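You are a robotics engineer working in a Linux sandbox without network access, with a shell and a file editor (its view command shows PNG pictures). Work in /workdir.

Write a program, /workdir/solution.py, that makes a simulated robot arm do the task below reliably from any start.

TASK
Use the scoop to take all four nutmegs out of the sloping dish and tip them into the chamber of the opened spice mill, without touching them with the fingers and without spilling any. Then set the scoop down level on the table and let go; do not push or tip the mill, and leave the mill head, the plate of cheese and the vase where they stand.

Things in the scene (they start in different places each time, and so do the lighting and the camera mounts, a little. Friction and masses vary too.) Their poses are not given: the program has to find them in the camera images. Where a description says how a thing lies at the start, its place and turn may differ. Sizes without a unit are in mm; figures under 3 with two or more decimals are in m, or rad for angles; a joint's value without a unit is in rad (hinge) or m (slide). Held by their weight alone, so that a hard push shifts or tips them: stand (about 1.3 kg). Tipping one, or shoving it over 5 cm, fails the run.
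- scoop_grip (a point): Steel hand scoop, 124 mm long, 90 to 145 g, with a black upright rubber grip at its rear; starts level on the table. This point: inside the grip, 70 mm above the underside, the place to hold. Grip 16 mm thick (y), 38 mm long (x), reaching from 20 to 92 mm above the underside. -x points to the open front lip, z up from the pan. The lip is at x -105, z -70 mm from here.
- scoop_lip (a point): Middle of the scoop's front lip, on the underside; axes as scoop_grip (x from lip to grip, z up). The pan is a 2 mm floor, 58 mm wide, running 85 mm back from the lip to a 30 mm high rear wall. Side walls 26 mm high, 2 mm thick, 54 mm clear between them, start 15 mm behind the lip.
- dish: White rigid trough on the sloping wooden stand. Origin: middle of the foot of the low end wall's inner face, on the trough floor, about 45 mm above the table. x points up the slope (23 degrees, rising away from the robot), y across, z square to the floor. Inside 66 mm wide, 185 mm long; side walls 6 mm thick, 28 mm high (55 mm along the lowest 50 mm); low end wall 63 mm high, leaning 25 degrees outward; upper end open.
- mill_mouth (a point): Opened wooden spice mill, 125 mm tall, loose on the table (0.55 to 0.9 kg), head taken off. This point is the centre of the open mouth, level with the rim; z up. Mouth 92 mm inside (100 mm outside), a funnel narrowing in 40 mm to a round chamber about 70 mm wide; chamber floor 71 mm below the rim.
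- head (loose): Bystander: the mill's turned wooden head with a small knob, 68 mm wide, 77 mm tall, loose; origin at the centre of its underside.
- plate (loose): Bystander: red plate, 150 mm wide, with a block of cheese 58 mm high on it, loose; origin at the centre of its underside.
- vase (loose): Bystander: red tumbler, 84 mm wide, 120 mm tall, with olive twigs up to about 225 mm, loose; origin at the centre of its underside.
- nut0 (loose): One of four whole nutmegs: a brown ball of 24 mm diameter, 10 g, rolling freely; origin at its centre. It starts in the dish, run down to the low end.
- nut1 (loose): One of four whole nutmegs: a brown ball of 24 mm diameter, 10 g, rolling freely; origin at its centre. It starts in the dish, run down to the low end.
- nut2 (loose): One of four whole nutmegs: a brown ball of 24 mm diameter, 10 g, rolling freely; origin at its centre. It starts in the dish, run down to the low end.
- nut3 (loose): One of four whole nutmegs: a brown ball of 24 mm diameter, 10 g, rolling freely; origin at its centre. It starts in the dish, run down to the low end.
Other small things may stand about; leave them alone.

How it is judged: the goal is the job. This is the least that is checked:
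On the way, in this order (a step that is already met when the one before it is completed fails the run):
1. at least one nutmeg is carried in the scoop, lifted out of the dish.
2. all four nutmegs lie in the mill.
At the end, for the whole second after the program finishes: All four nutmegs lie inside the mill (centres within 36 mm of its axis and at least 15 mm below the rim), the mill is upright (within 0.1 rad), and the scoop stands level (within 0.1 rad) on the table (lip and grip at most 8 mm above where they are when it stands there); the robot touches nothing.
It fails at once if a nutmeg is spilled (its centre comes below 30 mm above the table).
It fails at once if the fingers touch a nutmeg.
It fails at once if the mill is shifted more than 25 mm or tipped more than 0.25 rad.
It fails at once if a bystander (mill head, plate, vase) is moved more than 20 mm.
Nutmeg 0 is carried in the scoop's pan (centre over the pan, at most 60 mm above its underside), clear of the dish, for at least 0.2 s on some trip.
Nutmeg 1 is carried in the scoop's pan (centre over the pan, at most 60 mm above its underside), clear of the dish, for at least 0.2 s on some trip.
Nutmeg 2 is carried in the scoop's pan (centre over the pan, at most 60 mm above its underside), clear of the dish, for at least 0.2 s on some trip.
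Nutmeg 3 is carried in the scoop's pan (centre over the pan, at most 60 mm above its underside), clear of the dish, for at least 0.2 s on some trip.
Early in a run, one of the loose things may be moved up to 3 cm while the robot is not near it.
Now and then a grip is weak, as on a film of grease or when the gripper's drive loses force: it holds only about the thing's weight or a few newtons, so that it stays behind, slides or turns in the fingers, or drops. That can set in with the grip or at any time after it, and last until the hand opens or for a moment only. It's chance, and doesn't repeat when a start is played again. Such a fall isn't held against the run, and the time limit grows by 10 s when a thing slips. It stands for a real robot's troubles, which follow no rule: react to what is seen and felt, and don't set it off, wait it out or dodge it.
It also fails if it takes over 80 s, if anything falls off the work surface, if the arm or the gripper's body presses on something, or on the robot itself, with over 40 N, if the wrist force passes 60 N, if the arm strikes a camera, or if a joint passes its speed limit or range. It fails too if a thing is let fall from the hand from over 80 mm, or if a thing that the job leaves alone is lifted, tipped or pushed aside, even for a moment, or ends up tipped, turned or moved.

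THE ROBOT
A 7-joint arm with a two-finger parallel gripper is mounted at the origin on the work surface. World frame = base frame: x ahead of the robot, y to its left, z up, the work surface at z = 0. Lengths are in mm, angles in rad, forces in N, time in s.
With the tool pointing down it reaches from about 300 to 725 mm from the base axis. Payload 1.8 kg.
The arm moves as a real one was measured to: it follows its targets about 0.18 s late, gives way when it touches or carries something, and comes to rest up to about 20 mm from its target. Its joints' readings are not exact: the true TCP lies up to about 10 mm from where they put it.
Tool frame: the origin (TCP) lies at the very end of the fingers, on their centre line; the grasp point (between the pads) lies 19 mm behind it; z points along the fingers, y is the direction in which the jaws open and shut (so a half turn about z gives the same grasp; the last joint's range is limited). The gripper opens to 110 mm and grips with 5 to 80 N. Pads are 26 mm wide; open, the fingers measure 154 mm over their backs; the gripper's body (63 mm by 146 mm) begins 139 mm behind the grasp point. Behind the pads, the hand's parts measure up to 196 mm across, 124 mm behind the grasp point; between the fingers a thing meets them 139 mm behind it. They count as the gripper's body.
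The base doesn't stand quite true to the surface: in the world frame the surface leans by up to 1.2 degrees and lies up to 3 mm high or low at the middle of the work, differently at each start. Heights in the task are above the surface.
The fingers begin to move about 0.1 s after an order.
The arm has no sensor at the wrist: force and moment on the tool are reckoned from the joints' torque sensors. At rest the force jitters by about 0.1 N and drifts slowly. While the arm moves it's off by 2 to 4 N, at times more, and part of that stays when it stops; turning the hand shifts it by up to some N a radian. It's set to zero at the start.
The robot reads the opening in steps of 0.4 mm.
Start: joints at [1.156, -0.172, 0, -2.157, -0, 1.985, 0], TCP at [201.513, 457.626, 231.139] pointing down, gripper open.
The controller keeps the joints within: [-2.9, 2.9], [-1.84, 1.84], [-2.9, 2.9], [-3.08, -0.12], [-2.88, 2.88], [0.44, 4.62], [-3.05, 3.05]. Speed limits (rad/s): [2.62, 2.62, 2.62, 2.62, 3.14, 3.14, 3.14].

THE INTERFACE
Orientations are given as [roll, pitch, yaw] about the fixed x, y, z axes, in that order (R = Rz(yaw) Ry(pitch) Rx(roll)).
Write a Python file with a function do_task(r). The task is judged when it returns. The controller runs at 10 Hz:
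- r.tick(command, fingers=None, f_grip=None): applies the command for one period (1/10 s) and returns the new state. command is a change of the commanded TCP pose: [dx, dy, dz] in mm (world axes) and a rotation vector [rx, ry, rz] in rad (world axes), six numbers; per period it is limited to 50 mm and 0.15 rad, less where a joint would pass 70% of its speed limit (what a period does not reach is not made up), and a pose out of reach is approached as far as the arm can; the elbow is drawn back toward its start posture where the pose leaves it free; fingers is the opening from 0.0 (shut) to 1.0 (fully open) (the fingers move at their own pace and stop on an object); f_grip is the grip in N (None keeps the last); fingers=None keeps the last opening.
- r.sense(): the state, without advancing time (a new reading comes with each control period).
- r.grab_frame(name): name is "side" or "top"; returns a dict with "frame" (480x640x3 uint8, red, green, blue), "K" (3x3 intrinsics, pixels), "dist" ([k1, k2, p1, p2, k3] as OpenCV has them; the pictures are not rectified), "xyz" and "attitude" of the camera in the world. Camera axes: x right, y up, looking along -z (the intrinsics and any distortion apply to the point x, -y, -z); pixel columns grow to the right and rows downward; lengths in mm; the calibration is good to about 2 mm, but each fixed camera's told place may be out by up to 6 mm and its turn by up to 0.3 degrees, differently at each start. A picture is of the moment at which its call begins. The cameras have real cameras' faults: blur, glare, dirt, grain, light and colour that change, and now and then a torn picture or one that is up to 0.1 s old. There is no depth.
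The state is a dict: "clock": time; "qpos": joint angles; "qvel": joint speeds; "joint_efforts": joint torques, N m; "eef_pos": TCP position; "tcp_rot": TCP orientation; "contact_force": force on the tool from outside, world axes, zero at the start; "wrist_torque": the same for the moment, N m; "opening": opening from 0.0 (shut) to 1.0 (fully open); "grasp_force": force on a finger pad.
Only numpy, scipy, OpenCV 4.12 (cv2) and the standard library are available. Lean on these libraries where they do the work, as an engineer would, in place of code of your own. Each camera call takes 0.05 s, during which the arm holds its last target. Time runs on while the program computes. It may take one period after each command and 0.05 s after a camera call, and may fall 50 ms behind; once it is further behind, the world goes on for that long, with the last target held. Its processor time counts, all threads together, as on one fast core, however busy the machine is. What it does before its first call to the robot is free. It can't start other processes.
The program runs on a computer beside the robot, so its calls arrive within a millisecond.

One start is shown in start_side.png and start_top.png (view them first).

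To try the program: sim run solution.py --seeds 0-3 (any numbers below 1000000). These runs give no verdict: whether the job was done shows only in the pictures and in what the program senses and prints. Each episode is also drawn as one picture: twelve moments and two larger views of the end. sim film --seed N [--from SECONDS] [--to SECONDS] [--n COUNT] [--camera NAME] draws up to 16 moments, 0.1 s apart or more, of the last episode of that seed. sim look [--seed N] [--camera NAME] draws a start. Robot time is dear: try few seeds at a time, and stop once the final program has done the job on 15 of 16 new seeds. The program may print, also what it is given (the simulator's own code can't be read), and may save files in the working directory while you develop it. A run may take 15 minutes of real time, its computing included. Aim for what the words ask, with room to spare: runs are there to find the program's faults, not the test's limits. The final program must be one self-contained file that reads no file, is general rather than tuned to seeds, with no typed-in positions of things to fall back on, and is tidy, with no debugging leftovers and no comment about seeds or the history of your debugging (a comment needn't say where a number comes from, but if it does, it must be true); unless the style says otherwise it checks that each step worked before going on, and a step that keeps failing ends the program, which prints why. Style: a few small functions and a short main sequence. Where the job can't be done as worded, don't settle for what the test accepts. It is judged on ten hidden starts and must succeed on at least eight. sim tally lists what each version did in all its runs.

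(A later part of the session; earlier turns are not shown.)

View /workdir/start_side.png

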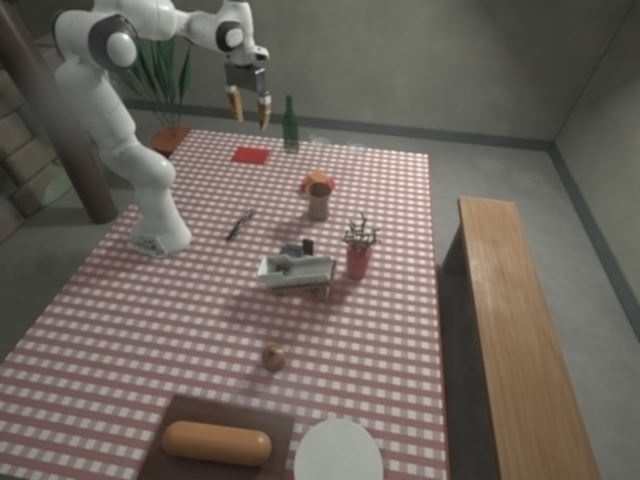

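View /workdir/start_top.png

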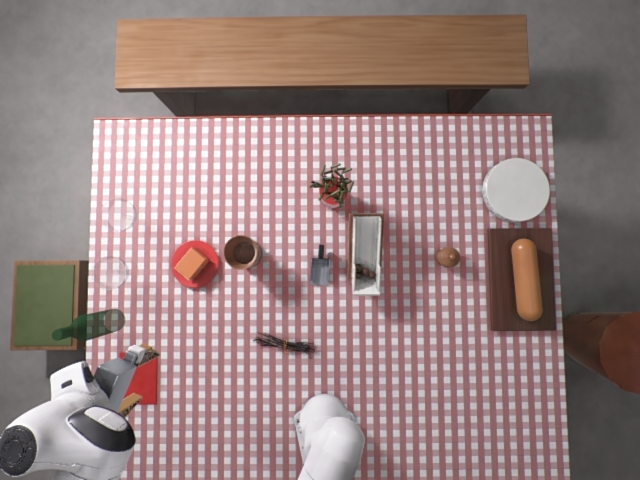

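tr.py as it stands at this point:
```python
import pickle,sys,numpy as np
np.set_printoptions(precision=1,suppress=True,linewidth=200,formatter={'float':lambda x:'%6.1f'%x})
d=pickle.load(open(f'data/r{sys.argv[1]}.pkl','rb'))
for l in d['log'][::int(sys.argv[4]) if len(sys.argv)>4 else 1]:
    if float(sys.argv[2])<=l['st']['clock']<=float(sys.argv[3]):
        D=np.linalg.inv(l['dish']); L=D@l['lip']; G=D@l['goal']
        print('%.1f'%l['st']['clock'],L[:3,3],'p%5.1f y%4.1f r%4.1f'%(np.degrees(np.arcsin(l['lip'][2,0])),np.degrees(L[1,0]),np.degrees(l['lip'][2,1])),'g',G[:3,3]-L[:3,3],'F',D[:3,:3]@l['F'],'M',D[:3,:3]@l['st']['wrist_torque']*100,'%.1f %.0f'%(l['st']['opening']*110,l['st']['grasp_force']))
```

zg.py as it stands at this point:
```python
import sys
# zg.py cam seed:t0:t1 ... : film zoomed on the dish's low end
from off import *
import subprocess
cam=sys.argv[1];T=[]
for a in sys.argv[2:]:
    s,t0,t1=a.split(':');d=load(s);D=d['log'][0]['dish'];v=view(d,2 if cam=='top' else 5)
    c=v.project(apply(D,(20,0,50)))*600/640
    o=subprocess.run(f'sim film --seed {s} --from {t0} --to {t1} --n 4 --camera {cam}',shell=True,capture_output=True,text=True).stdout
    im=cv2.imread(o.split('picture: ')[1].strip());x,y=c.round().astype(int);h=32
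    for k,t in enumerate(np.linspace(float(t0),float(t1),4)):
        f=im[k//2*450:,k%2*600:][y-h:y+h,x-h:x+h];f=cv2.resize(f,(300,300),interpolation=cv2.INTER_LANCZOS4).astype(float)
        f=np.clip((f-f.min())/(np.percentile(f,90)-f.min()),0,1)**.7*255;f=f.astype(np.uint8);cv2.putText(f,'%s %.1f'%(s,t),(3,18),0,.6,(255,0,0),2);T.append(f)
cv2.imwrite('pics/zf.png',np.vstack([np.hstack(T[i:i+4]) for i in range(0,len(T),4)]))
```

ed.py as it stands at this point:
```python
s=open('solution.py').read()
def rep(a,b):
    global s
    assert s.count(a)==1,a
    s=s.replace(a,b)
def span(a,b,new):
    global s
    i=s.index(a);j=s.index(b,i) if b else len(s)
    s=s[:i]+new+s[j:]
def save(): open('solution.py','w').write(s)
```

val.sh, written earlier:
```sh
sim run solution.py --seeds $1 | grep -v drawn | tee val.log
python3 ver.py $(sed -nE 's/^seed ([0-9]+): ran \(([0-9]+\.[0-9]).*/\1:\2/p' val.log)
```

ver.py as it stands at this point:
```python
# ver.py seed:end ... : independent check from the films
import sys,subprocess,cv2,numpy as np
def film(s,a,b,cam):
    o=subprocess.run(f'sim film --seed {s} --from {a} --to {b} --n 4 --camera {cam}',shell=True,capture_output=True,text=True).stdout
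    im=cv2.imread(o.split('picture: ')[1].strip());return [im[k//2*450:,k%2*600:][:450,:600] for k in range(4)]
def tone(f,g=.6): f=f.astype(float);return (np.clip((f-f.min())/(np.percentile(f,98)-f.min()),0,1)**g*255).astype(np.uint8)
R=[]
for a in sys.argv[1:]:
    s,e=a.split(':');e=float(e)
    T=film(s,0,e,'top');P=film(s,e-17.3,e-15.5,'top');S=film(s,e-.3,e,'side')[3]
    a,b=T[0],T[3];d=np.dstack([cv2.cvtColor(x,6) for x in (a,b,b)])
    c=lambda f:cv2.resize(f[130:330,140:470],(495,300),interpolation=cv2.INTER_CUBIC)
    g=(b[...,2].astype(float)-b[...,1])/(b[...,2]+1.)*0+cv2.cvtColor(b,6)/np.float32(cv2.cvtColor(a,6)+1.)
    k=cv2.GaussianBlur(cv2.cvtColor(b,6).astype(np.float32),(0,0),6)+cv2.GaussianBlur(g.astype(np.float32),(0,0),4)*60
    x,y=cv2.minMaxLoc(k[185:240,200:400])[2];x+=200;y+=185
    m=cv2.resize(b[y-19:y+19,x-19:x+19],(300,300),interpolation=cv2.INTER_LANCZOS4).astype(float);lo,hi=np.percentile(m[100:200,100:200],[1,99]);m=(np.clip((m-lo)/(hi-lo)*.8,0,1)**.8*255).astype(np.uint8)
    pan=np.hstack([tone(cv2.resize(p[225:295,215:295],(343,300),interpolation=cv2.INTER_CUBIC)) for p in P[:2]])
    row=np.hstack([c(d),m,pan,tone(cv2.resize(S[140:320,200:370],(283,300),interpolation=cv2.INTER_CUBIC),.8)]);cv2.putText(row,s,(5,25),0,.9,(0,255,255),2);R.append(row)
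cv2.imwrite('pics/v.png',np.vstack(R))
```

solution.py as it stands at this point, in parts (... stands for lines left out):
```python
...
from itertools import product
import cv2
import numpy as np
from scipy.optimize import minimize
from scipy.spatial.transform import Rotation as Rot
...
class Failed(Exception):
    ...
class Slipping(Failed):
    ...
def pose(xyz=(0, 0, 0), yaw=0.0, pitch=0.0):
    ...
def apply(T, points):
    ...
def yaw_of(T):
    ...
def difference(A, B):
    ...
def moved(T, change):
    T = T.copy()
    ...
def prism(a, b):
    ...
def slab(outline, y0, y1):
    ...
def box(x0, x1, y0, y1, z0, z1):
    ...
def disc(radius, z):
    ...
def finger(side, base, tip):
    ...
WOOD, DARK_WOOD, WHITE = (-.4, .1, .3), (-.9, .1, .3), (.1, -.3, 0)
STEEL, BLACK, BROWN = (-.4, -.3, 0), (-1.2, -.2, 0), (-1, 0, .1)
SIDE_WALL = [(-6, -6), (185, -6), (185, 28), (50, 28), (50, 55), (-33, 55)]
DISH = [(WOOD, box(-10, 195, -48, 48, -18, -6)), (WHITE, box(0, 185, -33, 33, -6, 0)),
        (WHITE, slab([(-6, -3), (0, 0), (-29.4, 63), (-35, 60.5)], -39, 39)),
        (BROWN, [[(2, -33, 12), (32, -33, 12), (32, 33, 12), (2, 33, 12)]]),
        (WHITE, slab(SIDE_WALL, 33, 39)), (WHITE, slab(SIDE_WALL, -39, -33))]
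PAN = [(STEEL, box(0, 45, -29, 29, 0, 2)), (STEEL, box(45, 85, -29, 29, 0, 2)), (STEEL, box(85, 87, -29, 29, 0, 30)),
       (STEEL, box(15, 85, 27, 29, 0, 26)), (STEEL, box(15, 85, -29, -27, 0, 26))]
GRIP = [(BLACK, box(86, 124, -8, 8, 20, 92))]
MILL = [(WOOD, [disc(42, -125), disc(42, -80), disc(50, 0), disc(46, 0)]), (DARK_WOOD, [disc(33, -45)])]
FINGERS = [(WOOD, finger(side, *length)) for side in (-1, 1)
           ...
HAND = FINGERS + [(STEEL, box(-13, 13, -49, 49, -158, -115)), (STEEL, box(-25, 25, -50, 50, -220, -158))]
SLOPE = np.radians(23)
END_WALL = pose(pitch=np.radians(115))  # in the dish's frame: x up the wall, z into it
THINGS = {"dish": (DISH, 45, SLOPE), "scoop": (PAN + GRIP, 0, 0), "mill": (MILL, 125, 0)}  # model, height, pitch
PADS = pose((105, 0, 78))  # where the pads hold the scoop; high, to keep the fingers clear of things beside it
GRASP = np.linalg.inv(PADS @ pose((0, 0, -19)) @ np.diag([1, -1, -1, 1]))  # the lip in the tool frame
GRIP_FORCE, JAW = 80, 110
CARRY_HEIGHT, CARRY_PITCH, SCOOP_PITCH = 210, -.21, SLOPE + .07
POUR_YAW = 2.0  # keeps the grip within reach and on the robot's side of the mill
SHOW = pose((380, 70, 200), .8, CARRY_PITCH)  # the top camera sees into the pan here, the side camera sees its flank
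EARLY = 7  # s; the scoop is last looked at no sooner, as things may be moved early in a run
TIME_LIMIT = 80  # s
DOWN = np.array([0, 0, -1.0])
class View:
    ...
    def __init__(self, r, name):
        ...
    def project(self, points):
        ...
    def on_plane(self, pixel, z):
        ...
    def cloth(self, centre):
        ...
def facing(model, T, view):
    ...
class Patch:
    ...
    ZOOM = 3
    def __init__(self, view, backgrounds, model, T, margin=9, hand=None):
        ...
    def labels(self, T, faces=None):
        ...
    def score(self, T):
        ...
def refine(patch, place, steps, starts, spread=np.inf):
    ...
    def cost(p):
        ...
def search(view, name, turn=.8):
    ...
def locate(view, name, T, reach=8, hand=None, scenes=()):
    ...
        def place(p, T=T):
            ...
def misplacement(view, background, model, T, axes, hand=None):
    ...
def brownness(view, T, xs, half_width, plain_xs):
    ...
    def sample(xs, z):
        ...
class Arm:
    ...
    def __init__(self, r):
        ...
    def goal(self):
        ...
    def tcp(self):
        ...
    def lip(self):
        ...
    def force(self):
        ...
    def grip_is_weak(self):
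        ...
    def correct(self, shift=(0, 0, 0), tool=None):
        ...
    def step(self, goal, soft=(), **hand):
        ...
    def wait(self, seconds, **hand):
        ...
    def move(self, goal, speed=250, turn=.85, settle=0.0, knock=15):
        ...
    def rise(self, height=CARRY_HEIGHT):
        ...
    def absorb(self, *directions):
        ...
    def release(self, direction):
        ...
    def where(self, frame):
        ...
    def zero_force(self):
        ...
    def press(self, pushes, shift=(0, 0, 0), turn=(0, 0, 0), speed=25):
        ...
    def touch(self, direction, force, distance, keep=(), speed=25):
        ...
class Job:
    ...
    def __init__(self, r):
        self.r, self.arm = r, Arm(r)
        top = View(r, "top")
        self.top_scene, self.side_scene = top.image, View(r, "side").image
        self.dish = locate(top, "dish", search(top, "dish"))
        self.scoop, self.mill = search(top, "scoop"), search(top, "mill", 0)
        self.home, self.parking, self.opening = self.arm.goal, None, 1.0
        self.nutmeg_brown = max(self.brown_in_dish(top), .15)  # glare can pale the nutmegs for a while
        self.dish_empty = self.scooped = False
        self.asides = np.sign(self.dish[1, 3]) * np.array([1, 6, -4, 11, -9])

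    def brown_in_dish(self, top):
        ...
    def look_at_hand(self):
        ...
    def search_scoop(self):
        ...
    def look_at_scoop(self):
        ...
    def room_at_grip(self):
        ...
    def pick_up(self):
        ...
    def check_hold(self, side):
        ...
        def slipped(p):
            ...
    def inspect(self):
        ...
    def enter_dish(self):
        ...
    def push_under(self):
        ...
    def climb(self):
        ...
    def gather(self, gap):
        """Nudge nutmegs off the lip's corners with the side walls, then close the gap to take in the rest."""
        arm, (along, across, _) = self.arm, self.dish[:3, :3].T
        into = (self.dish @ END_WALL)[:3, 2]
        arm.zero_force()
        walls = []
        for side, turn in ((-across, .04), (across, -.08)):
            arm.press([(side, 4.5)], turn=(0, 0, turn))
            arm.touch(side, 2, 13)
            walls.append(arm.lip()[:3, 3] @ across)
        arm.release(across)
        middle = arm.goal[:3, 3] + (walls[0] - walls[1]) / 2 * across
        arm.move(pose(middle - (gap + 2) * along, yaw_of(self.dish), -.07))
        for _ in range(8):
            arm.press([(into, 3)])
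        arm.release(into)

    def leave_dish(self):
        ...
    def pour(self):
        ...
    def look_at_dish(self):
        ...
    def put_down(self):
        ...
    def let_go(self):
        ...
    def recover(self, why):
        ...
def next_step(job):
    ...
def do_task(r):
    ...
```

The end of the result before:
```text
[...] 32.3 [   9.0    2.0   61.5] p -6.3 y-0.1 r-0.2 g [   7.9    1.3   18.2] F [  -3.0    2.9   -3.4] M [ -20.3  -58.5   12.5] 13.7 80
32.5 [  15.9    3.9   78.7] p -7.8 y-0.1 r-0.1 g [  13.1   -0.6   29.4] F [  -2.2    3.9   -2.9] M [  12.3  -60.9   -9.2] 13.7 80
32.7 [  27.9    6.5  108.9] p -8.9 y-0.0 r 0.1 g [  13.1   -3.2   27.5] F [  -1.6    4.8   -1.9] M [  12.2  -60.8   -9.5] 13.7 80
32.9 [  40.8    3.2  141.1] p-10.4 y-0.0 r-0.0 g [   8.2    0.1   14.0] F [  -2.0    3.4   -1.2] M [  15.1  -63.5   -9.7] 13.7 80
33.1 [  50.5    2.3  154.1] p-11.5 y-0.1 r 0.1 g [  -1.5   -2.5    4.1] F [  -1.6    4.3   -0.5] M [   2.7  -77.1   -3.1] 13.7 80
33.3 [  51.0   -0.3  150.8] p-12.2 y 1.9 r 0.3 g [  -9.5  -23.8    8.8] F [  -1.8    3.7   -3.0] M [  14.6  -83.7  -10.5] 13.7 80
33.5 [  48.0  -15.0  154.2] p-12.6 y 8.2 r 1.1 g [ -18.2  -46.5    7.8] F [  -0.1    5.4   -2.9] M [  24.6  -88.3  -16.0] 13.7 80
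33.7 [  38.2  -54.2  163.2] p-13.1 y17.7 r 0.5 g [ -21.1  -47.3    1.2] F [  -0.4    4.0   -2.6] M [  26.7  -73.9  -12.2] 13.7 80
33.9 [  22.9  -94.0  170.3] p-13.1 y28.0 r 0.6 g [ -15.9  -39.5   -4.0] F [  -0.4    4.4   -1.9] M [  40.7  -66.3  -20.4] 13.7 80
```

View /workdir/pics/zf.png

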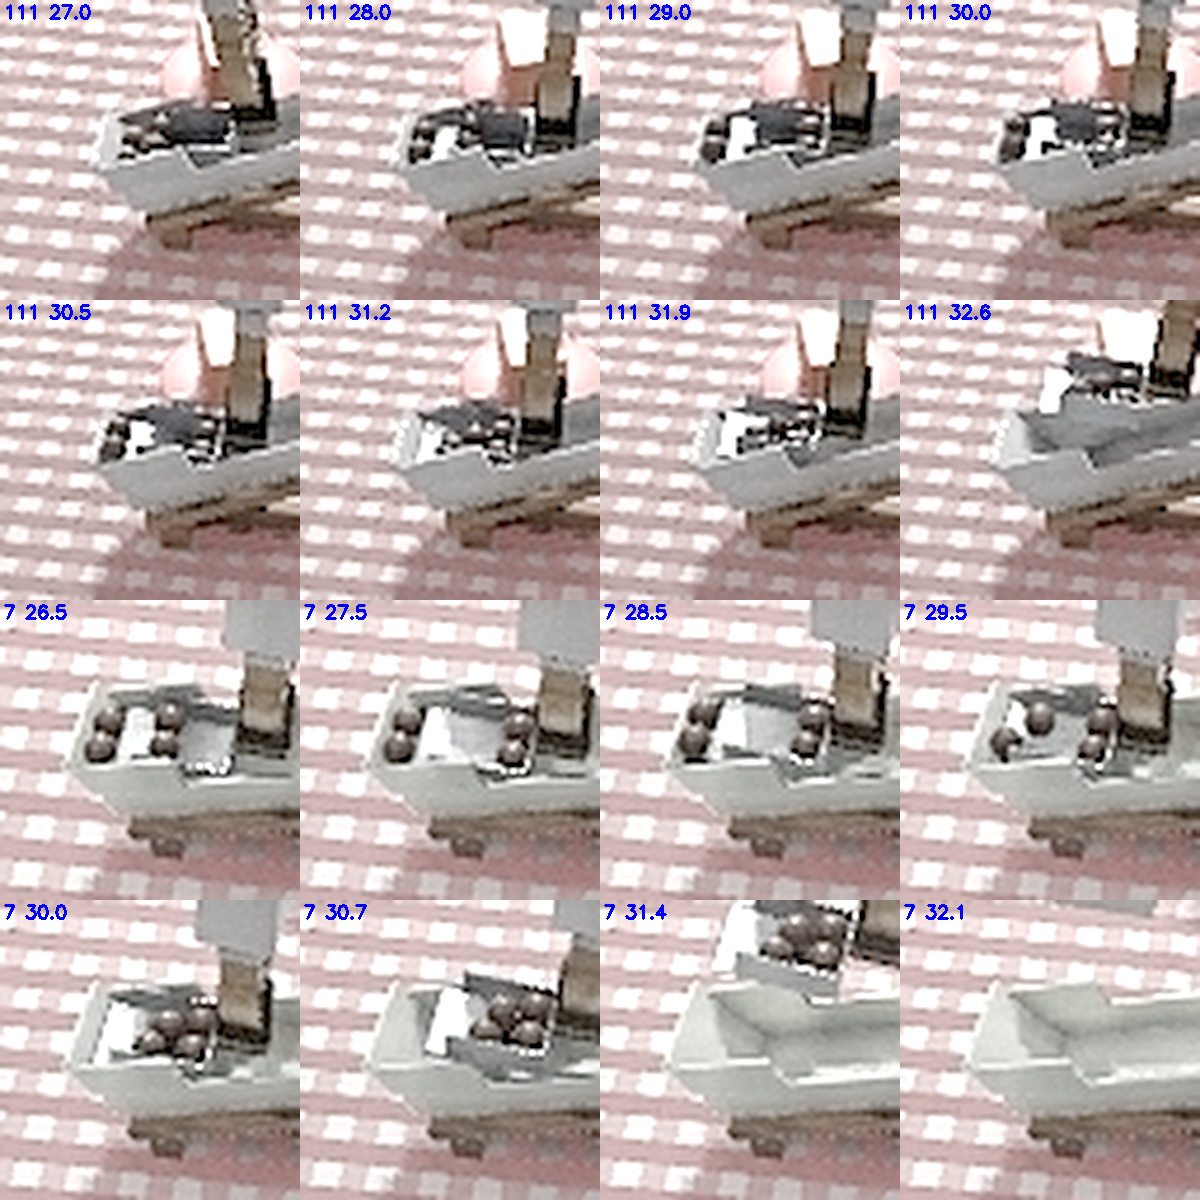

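```bash
cd /workdir && python3 tr.py 114 18 35.6 2;  python3 zg.py side 114:19:25 114:27.6:31.8 114:32.8:35.2; python3 - <<E
import pickle,numpy as np
np.set_printoptions(precision=2,suppress=True)
for f in pickle.load(open('data/r114.pkl','rb'))['fits']: print(round(f['t'],1),f['p'],round(f['score'],2))
E
```

View /workdir/pics/zf.png

```text
18.1 [  72.4   -0.5   38.3] p 27.2 y 0.0 r 0.0 g [  -2.4   -0.5   -7.8] F [  -0.4    0.4    1.6] M [  10.1   81.2   16.6] 13.7 46
18.3 [  71.8   -0.9   34.1] p 27.1 y 0.0 r-0.0 g [  -1.8   -0.1   -7.0] F [   0.5   -0.3    1.3] M [  13.8   90.2   20.6] 13.7 46
18.5 [  70.6   -1.0   30.4] p 27.0 y 0.0 r 0.1 g [  -0.6    0.0   -7.1] F [   0.5    0.2    1.7] M [   7.8   94.9   14.2] 13.7 46
18.7 [  71.2   -1.1   26.9] p 27.1 y 0.0 r 0.0 g [  -1.2    0.1   -7.1] F [   0.4    0.4    2.3] M [   6.4  101.4   12.1] 13.7 46
18.9 [  71.7   -0.9   23.7] p 27.1 y 0.0 r-0.0 g [  -1.7   -0.1   -6.4] F [   0.2    0.4    4.1] M [  16.6   92.1   16.5] 13.7 46
19.1 [  72.4   -0.9   23.2] p 27.3 y 0.0 r 0.0 g [  -2.4   -0.1   -7.0] F [   0.0    0.7    4.5] M [  31.8   97.6   15.5] 13.7 46
19.3 [  72.4   -1.1   23.3] p 27.3 y 0.0 r-0.0 g [  -2.4   -2.4   10.8] F [   0.4    1.2    4.1] M [  47.3  107.0   15.0] 13.7 46
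19.5 [  70.8   -5.6   24.4] p 27.2 y-0.3 r-0.2 g [  -0.8   -0.4   20.6] F [   0.1    0.4    0.2] M [   8.7  106.3   11.2] 13.7 46
19.7 [  69.3  -10.4   29.7] p 27.3 y-0.5 r-0.3 g [   0.7    4.4   15.3] F [  -0.8   -0.6   -1.0] M [   2.9   80.4   19.9] 13.7 46
19.9 [  69.5   -6.6   36.4] p 27.3 y-0.1 r 0.0 g [   0.5    0.6    8.6] F [  -0.4   -1.0   -0.3] M [  23.7   87.4   30.7] 13.7 46
20.1 [  70.6   -4.7   38.9] p 27.4 y 0.2 r-0.0 g [  -0.6   -1.3    1.3] F [  -0.6    0.5   -0.9] M [  20.7   84.2   27.3] 13.7 46
20.3 [  69.3   -4.6   37.7] p 27.2 y 0.2 r-0.0 g [   0.7   -1.4   -2.4] F [   1.4    0.6    0.3] M [  14.8  105.7   18.5] 13.7 46
20.5 [  64.8   -4.9   34.1] p 26.6 y 0.1 r 0.1 g [   5.2   -1.1   -3.3] F [   0.6   -0.1    0.1] M [  17.9   93.0   26.0] 13.7 46
20.7 [  62.6   -3.8   30.6] p 26.2 y 0.1 r 0.2 g [   7.4   -2.2   -4.7] F [   0.8    0.9   -0.0] M [   8.8   98.2   15.1] 13.7 46
20.9 [  66.2   -4.4   27.6] p 26.7 y 0.1 r 0.2 g [   3.8   -1.6   -6.5] F [   1.0    1.7    0.8] M [  -0.8  102.9    6.2] 13.7 46
21.1 [  67.8   -6.1   23.9] p 27.0 y 0.0 r 0.0 g [   2.2    0.1   -6.9] F [   0.4    2.8    5.3] M [  52.1   73.5    9.0] 13.7 46
21.3 [  70.5   -6.0   23.0] p 27.0 y 0.2 r-0.1 g [  -0.5    5.0   11.5] F [  -0.1    0.4    2.1] M [  -6.8  116.2   17.0] 13.7 46
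21.5 [  72.2   -5.3   23.8] p 27.1 y 0.5 r-0.3 g [  -2.2    9.3   21.2] F [   0.3    1.3    0.7] M [   6.5  109.2   12.7] 13.7 46
21.7 [  78.5   -3.4   31.1] p 27.7 y 0.7 r-0.6 g [  -8.5    7.4   13.9] F [   1.7    0.9    0.1] M [   7.4  103.7   11.4] 13.7 46
21.9 [  78.2    1.4   38.4] p 27.6 y 0.3 r-0.1 g [  -8.2    2.6    6.6] F [   0.0    0.7    0.7] M [  10.3   93.8   19.1] 13.7 46
22.1 [  76.3    3.5   40.0] p 27.2 y 0.2 r-0.0 g [  -6.3    0.5    0.4] F [   0.8   -0.4    0.1] M [  19.9  104.8   20.6] 13.7 46
22.3 [  71.8    5.0   38.0] p 26.8 y 0.1 r 0.1 g [  -1.8   -1.0   -2.6] F [   0.5   -0.2    0.0] M [  13.3  101.5   16.6] 13.7 46
22.5 [  66.4    6.6   35.3] p 26.4 y-0.0 r 0.3 g [   3.6   -2.6   -4.7] F [  -0.1    0.6    0.8] M [   6.5  111.9   10.8] 13.7 46
22.7 [  66.4    4.4   32.7] p 26.4 y-0.1 r 0.1 g [   3.6   -0.4   -6.0] F [   0.8    1.3    1.3] M [  -4.1  125.0   -2.9] 13.7 46
22.9 [  68.1    2.2   29.1] p 26.7 y-0.6 r 0.1 g [   1.9    1.8   -6.3] F [  -0.0   -0.1    0.8] M [   7.9  101.2   13.7] 13.7 46
23.1 [  68.0    4.4   25.4] p 26.7 y-0.5 r 0.3 g [   2.0   -0.4   -7.0] F [   0.1   -0.3   -0.0] M [  13.6   99.0   18.2] 13.7 46
23.3 [  69.7    5.1   21.1] p 26.9 y-0.1 r 0.1 g [   0.3   -1.1   -7.2] F [  -0.4   -0.5    1.3] M [  24.6  104.5   23.4] 13.7 46
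23.5 [  69.7    3.7   16.6] p 26.9 y-0.2 r 0.0 g [   0.3    0.3   -6.6] F [  -0.6   -0.8    0.0] M [  18.8   88.3   26.8] 13.7 46
23.7 [  68.7    3.6   12.4] p 26.9 y-0.2 r 0.1 g [   1.3    0.4   -7.0] F [  -0.2    0.3    0.6] M [   3.9  106.0   12.3] 13.7 46
23.9 [  69.8    4.7    7.8] p 27.0 y-0.0 r 0.1 g [   0.2   -0.7   -6.8] F [   0.7    0.3    0.9] M [  10.4  114.6   10.1] 13.7 46
24.1 [  69.7    4.8    3.4] p 27.0 y-0.0 r 0.0 g [   0.3   -0.8   -6.5] F [   0.3    0.9    1.2] M [   2.2  117.5    1.7] 13.7 46
24.3 [  68.5    4.0   -0.8] p 26.9 y-0.1 r 0.0 g [   1.5   -0.0   -6.3] F [   0.3    0.6    1.3] M [   5.3  118.2    6.2] 13.7 46
24.5 [  68.4    4.3   -4.8] p 27.0 y-0.0 r 0.0 g [   1.6   -0.3   -6.1] F [  -0.1    1.3    0.9] M [  -5.7  106.8    1.4] 13.7 46
24.7 [  70.4    4.4   -6.4] p 27.3 y-0.0 r-0.1 g [  -0.4   -0.4   -7.9] F [  -0.5    0.6    3.0] M [   8.2   94.2   13.9] 13.7 46
24.9 [  71.2    4.4   -7.0] p 27.4 y 0.0 r-0.1 g [  -1.2   -0.4   -9.3] F [  -0.5    0.7    4.2] M [   9.7   76.3   14.7] 13.7 46
25.1 [  71.6    4.4   -7.4] p 27.4 y 0.1 r-0.1 g [ -11.6   -0.4   -7.1] F [   0.1    0.8    5.2] M [  12.1   68.3   14.0] 13.7 46
25.3 [  71.4    4.4   -7.6] p 27.4 y 0.1 r-0.0 g [ -21.4   -0.4   -4.6] F [   2.0    1.3    6.6] M [  28.7   43.1   11.2] 13.7 46
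25.5 [  63.6    4.0  -10.0] p 27.2 y 0.1 r 0.0 g [ -23.6    0.0    1.2] F [   3.2    3.2   10.9] M [  73.7  -12.8   12.6] 13.0 80
25.7 [  51.7    1.2   -9.8] p 27.0 y 0.0 r-0.2 g [ -18.4    3.1    5.2] F [   2.4    0.8    3.9] M [  29.6   40.1   10.8] 13.0 80
25.9 [  39.8    3.0   -9.2] p 26.6 y-0.2 r 0.1 g [ -10.8    1.4    5.0] F [   1.1   -0.9    2.1] M [  -1.4   81.7   18.6] 13.0 80
26.1 [  33.6    4.6   -9.3] p 26.6 y 0.1 r 0.0 g [  -9.2   -0.2    4.3] F [  -0.0   -0.3    1.1] M [   6.9   51.1   23.5] 13.0 80
26.3 [  28.3    4.7   -9.6] p 26.9 y-0.1 r 0.1 g [  -9.2   -0.3    3.7] F [   1.9    0.8    1.1] M [  49.1   11.0    4.4] 13.0 80
26.5 [  25.5    6.1   -9.7] p 27.0 y-0.4 r 0.3 g [ -10.2   -1.8    2.6] F [   3.2    1.6    1.6] M [  67.4   11.7   -5.8] 13.0 80
26.7 [  23.4    6.9   -9.8] p 27.0 y-0.1 r 0.2 g [ -11.1   -2.5    2.1] F [   2.8    2.1    2.9] M [  84.5   14.1   -4.4] 13.0 80
26.9 [  18.5    3.4   -9.9] p 27.0 y 0.2 r-0.1 g [ -10.1    1.0    3.0] F [   1.5    1.2    4.1] M [  55.7   47.8   16.0] 13.0 80
27.1 [  13.3    1.3   -9.9] p 26.9 y 0.1 r-0.2 g [  -9.6    3.1    4.0] F [   2.1    0.9    1.4] M [  -4.1   60.0    1.1] 13.0 80
27.3 [   7.9    2.4  -10.0] p 26.9 y 0.1 r-0.2 g [  -8.3    2.0    3.1] F [   1.7   -0.1    1.8] M [  -0.8   72.5   13.9] 13.0 80
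27.5 [   4.3    3.2   -9.8] p 27.1 y 0.0 r-0.1 g [  -9.4    1.2    1.9] F [   3.1   -0.4    0.1] M [   9.3   -1.8   14.0] 13.0 80
27.7 [   4.3    3.2   -9.9] p 27.4 y-0.0 r-0.1 g [ -12.2    1.2    0.1] F [   4.2   -0.1    0.7] M [  12.0  -33.6   13.2] 13.0 80
27.9 [   4.4    3.3   -9.9] p 27.4 y 0.0 r-0.2 g [  -6.8    1.1    0.4] F [   4.1   -0.9    0.6] M [ -11.4  -25.4   16.3] 13.0 80
28.1 [   4.5    3.6  -10.0] p 27.4 y 0.1 r-0.2 g [  -1.6    0.8    0.4] F [   2.8   -1.4    0.4] M [ -28.4    0.2   23.9] 13.0 80
28.3 [   5.1    3.7  -10.0] p 27.4 y 0.3 r-0.3 g [   4.5    0.7    2.0] F [  -0.6   -1.6   -0.8] M [   5.4   70.8   33.6] 13.0 80
28.5 [   5.8    4.7   -9.9] p 26.7 y 0.9 r-0.7 g [   2.0   -0.3    6.0] F [   0.2   -0.7   -0.2] M [  -9.7  101.1   18.6] 13.0 80
28.7 [   6.9    6.7   -6.0] p 25.0 y 0.3 r-0.1 g [  -1.0   -2.3    6.1] F [  -0.1   -0.5   -0.9] M [  -0.2   92.5   15.5] 13.0 80
28.9 [   7.0    6.3    0.1] p 22.7 y 0.1 r 0.2 g [  -3.1   -1.9    4.0] F [  -0.0    0.3    0.2] M [  16.1   73.1   12.7] 13.0 80
29.1 [   4.4    5.0    4.0] p 20.3 y 0.3 r-0.1 g [  -2.4   -0.6    4.2] F [  -0.2    0.8    0.4] M [  -1.5   62.1    5.5] 13.0 80
29.3 [   0.6    6.4    7.1] p 17.5 y 0.2 r 0.0 g [  -0.4   -2.0    5.1] F [  -0.4   -0.4    0.8] M [  22.6   59.6   18.3] 13.0 80
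29.5 [   0.0    5.8   12.0] p 14.5 y 0.1 r 0.2 g [  -1.7   -1.4    4.2] F [  -0.3   -0.8   -0.8] M [  22.9   24.3   21.3] 13.0 80
29.7 [  -0.2    4.0   16.3] p 11.6 y 0.1 r 0.1 g [  -3.4    0.4    4.0] F [  -0.6    0.3    0.5] M [   3.5    7.2   13.0] 13.0 80
29.9 [  -3.9    5.2   19.3] p  8.3 y 0.1 r 0.1 g [  -1.5   -0.8    5.0] F [  -0.1    0.1   -0.3] M [   9.8    2.0   11.6] 13.0 80
30.1 [  -6.1    5.3   23.4] p  4.9 y 0.1 r 0.2 g [  -1.3   -0.9    5.0] F [  -0.1    0.5    0.8] M [  13.5  -15.5    8.5] 13.0 80
30.3 [  -7.1    3.7   28.6] p  1.5 y-0.0 r 0.2 g [  -2.1    0.7    3.9] F [   0.6   -0.7   -0.1] M [  21.7  -33.0   10.9] 13.0 80
30.5 [  -8.8    2.9   32.1] p -1.9 y-0.0 r 0.2 g [  -1.4    1.5    2.4] F [   0.9   -0.0    0.1] M [   9.8  -42.8    7.2] 13.0 80
30.7 [  -7.8    2.8   35.1] p -3.8 y-0.0 r 0.2 g [  -2.4    1.6   -0.7] F [   0.8    0.1    4.4] M [  29.9    9.7    1.8] 13.0 80
30.9 [  -7.6    2.0   36.0] p -4.2 y 0.3 r-0.0 g [  -2.6   -1.7   -1.5] F [  -0.3   -0.4    1.8] M [  29.8   -5.7    9.3] 13.0 80
31.1 [  -7.6    1.4   36.1] p -4.3 y 0.5 r-0.2 g [  -2.6   -5.5   -1.6] F [  -0.6   -0.3    1.5] M [  55.9  -20.4    3.0] 13.0 80
31.3 [  -7.7   -0.0   36.1] p -4.3 y 1.2 r-0.1 g [  -2.5   -8.2   -1.7] F [   0.4    1.9    1.4] M [  60.8  -49.5  -36.0] 13.0 80
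31.5 [  -7.7   -1.0   36.2] p -4.3 y 1.6 r-0.1 g [  -2.4   -9.5   -1.7] F [   1.2    2.6    1.1] M [  97.6  -70.2  -66.7] 13.0 80
31.7 [  -7.8   -1.6   36.2] p -4.3 y 1.8 r-0.1 g [  -2.4  -10.4   -1.7] F [   2.2    3.4    1.5] M [ 121.0  -74.6  -88.0] 13.0 80
31.9 [  -8.3   -0.9   36.0] p -4.2 y 1.2 r 0.2 g [  -1.9   -6.1   -1.5] F [   1.5    5.0    0.2] M [ 137.0  -79.3  -81.3] 13.0 80
32.1 [  -9.4   -0.2   35.7] p -4.1 y 0.2 r 0.6 g [  -0.8   -1.8   -1.2] F [   2.0    5.0    0.8] M [ 115.7  -75.0  -75.2] 13.0 80
32.3 [  -9.5    2.2   35.7] p -4.1 y-1.0 r 0.5 g [  -0.7    0.8   -1.2] F [   1.3    3.2    2.6] M [  85.7  -50.2  -35.2] 13.0 80
32.5 [  -9.4    4.2   35.6] p -4.1 y-1.8 r 0.3 g [  -0.8    3.8   -1.2] F [   2.1    2.2    4.2] M [  48.0  -12.0  -15.0] 13.0 80
32.7 [  -9.2    5.2   35.8] p -4.3 y-2.2 r-0.0 g [  -0.9    7.8   -1.3] F [   1.3    0.4    5.0] M [   7.4  -14.7    9.2] 13.0 80
32.9 [  -9.3    5.3   35.6] p -4.2 y-2.1 r-0.2 g [  -0.9   11.6   -1.2] F [   1.9   -1.1    4.8] M [ -37.3   -6.0   30.6] 13.0 80
33.1 [  -9.5    5.4   35.2] p -4.0 y-2.1 r-0.3 g [  -0.7   14.5   -0.7] F [   2.1   -1.6    4.7] M [ -51.3  -21.6   34.3] 13.0 80
33.3 [  -9.5    5.8   35.1] p -3.9 y-2.2 r-0.4 g [  -0.7   16.7   -0.6] F [   2.0   -2.1    5.1] M [ -76.3  -16.3   46.7] 13.0 80
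33.5 [  -9.6    5.6   35.1] p -3.9 y-2.3 r-0.4 g [  -6.5   -2.5   -0.7] F [   2.6    0.7    5.1] M [  38.0  -52.2   -2.0] 13.0 80
33.7 [ -10.0    4.2   35.0] p -3.9 y-1.7 r-0.3 g [  -7.0   -2.1   -0.0] F [   3.8    1.0    6.2] M [  38.2  -70.2   -4.7] 13.0 80
33.9 [ -10.1    2.0   35.1] p -3.9 y-0.7 r-0.3 g [  -5.0    0.1    0.8] F [   3.4    0.4    4.0] M [  19.5  -98.5    3.5] 13.0 80
34.1 [ -10.2    0.9   35.2] p -3.9 y-0.2 r-0.2 g [  -3.7    1.2    1.3] F [   3.1    0.5    2.9] M [  26.7  -80.1   -8.8] 13.0 80
34.3 [ -10.1    0.9   35.2] p -3.9 y-0.2 r-0.2 g [  -2.9    1.2    1.6] F [   3.0    0.6    2.1] M [  22.0  -81.6   -8.8] 13.0 80
34.5 [ -10.1    0.9   35.3] p -3.9 y-0.2 r-0.2 g [   0.2    1.2    3.0] F [   2.7    0.4    1.2] M [  17.9  -84.9   -3.9] 13.0 80
34.7 [  -9.6    0.9   35.7] p -3.9 y-0.2 r-0.2 g [   8.3    1.2    6.6] F [  -0.2   -0.1   -2.8] M [   4.9  -68.2    7.5] 13.0 80
34.9 [  -8.2    3.3   42.1] p -4.6 y 0.0 r 0.1 g [  18.6   -1.2    5.7] F [  -1.7    0.1   -4.0] M [   6.9  -56.4    7.6] 13.0 80
35.1 [   5.7    4.0   50.9] p -5.3 y 0.5 r 0.3 g [  13.4   -1.9    0.9] F [  -2.0    0.7   -3.0] M [   0.8  -82.5   11.4] 13.0 80
35.3 [  19.6    2.1   51.6] p -5.6 y 0.9 r 0.4 g [   2.0    0.0    3.7] F [  -0.3    0.0   -3.1] M [   7.6  -73.6   10.2] 13.0 80
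35.5 [  21.2    2.8   52.0] p -6.7 y 0.5 r 0.7 g [   8.4   -0.7   22.1] F [  -0.9   -0.2   -4.3] M [  10.8  -73.0   10.1] 13.0 80
0.4 [ 1.59 -1.84  0.09] 0.16
0.4 [ 0.09 -0.01  0.  ] 0.16
7.1 [-9.96 -5.82] 0.14
7.2 [ 14.79 -21.54  -0.1 ] 0.12
7.2 [-0.16 -0.2  -0.  ] 0.15
14.2 [ 9.16 11.68] 0.17
14.3 [-3.85  7.67  0.18] 0.16
14.3 [ 7.07 10.24] 0.11
16.1 [-4.86 -1.89] 0.13
16.2 [ 0.05 -0.51  0.04] 0.18
16.2 [0.   0.01 0.  ] 0.18
38.1 [4.88 8.81] 0.16
38.1 [-4.93  9.98  0.01] 0.17
38.1 [ 1.41 -1.72] 0.09
44.6 [0. 0. 0.] 0.17
44.6 [-0.    0.01  0.  ] 0.17
46.3 [3.7  5.92] 0.16
46.3 [-5.22  9.22  0.07] 0.16
46.3 [-0.09 -0.47] 0.1
48.2 [-1.29  1.17] 0.13
48.2 [0. 0. 0.] 0.17
48.3 [-0.03 -0.    0.  ] 0.17
65.8 [4.55 8.34] 0.16
65.9 [-4.9  11.69  0.03] 0.17
65.9 [ 1.58 -1.52] 0.09
74.0 [4.5  6.75] 0.16
74.1 [-5.04 10.44  0.06] 0.17
74.1 [-0.02 -0.05] 0.1
```

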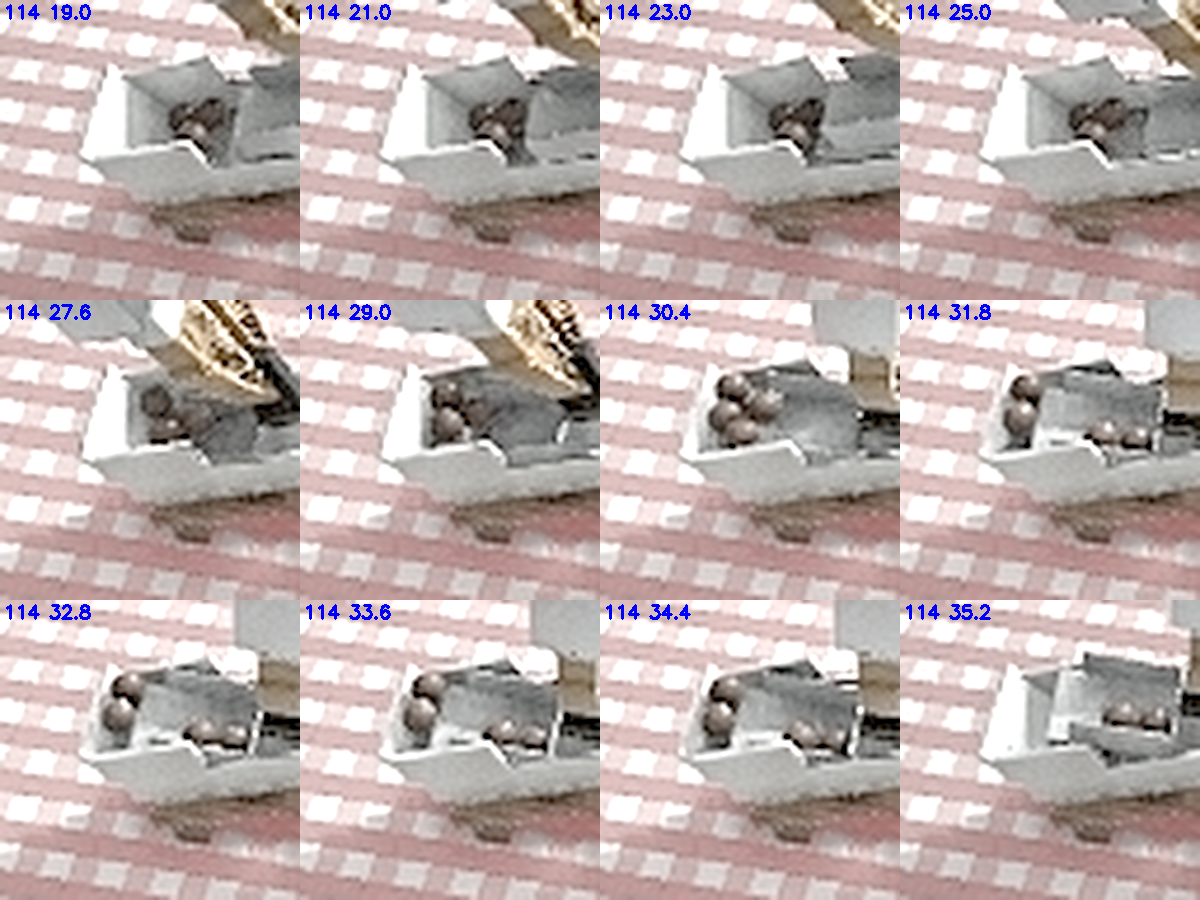

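```bash
cd /workdir && python3 - <<E
import pickle,numpy as np
for s in [0,1,2,3,4,5,6,7,8,9,10,11,12,13,14,15,16,111,114]:
    L=[l for l in pickle.load(open(f'data/r{s}.pkl','rb'))['log'] if l['dish'] is not None]
    P=np.array([(np.linalg.inv(l['dish'])@l['lip'])[:3,3] for l in L]);m=(P[:,0]<0)&(P[:,0]>-40)&(abs(P[:,1])<20)&(P[:,2]>30)&(P[:,2]<60)
    f=(P[:,0]<60)&(P[:,0]>20)&(abs(P[:,1])<20)&(P[:,2]<10)
    print(s,int(L[0]['dish'][1,3]),'mid %.1f'%((P[m,1].min()+P[m,1].max())/2),'floor y %.1f'%P[f,1].mean())
E
```

```text
0 193 mid -3.2 floor y 2.3
1 -232 mid -1.0 floor y -1.3
2 185 mid -2.5 floor y 1.7
3 -215 mid -7.6 floor y -1.3
4 195 mid -2.7 floor y 2.6
5 -217 mid -8.2 floor y -1.4
6 242 mid 4.5 floor y 6.8
7 -151 mid -1.9 floor y -1.1
8 195 mid 0.1 floor y 1.5
9 -237 mid 3.1 floor y -0.6
10 193 mid -3.7 floor y 1.1
11 259 mid 4.0 floor y 5.8
12 -147 mid -0.2 floor y 1.3
13 -160 mid -2.0 floor y -1.2
14 -182 mid 2.1 floor y -1.5
15 177 mid -2.9 floor y -0.5
16 -203 mid -3.1 floor y -1.6
111 218 mid 2.1 floor y 6.0
114 -187 mid 0.8 floor y 3.6
```

```bash
cd /workdir && python3 - <<'E'
from ed import *
rep("np.sign(self.dish[1, 3]) * np.array([1, 6, -4, 11, -9])","np.array([1, 5.5, -3.5, 10, -8])  # places across the dish at which to try entering it")
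rep("arm.press([(into, 3)])","arm.press([(into, 4)])")
save()
E
awk 'length>120' solution.py; sed -i 's/e-17.3,e-15.5/e-17.8,e-14.8/' ver.py; md5sum solution.py; bash val.sh 120-124
```

View /workdir/pics/v.png

```text
36870a804297eecf0780cfb69a653a02  solution.py
seed 120: ran (51.33 s, 0.62 s of it while the program computed)
  peaks (forces smoothed over 0.04 s; joint_speed as a share of its limit): {'wrist_N': 6.25, 'joint_speed': 0.48}
  printed:
    Done: the dish and the pan are empty, and the scoop is set down.
seed 121: ran (51.58 s, 0.68 s of it while the program computed)
  peaks (forces smoothed over 0.04 s; joint_speed as a share of its limit): {'wrist_N': 6.77, 'joint_speed': 0.55}
  printed:
    Done: the dish and the pan are empty, and the scoop is set down.
seed 122: ran (52.28 s, 0.68 s of it while the program computed)
  peaks (forces smoothed over 0.04 s; joint_speed as a share of its limit): {'wrist_N': 6.56, 'joint_speed': 0.55}
  printed:
    Done: the dish and the pan are empty, and the scoop is set down.
seed 123: ran (50.63 s, 0.62 s of it while the program computed)
  peaks (forces smoothed over 0.04 s; joint_speed as a share of its limit): {'wrist_N': 5.57, 'joint_speed': 0.48}
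  printed:
    Done: the dish and the pan are empty, and the scoop is set down.
seed 124: ran (50.77 s, 0.67 s of it while the program computed)
  peaks (forces smoothed over 0.04 s; joint_speed as a share of its limit): {'wrist_N': 5.79, 'joint_speed': 0.51}
  printed:
    Done: the dish and the pan are empty, and the scoop is set down.
5 run
```

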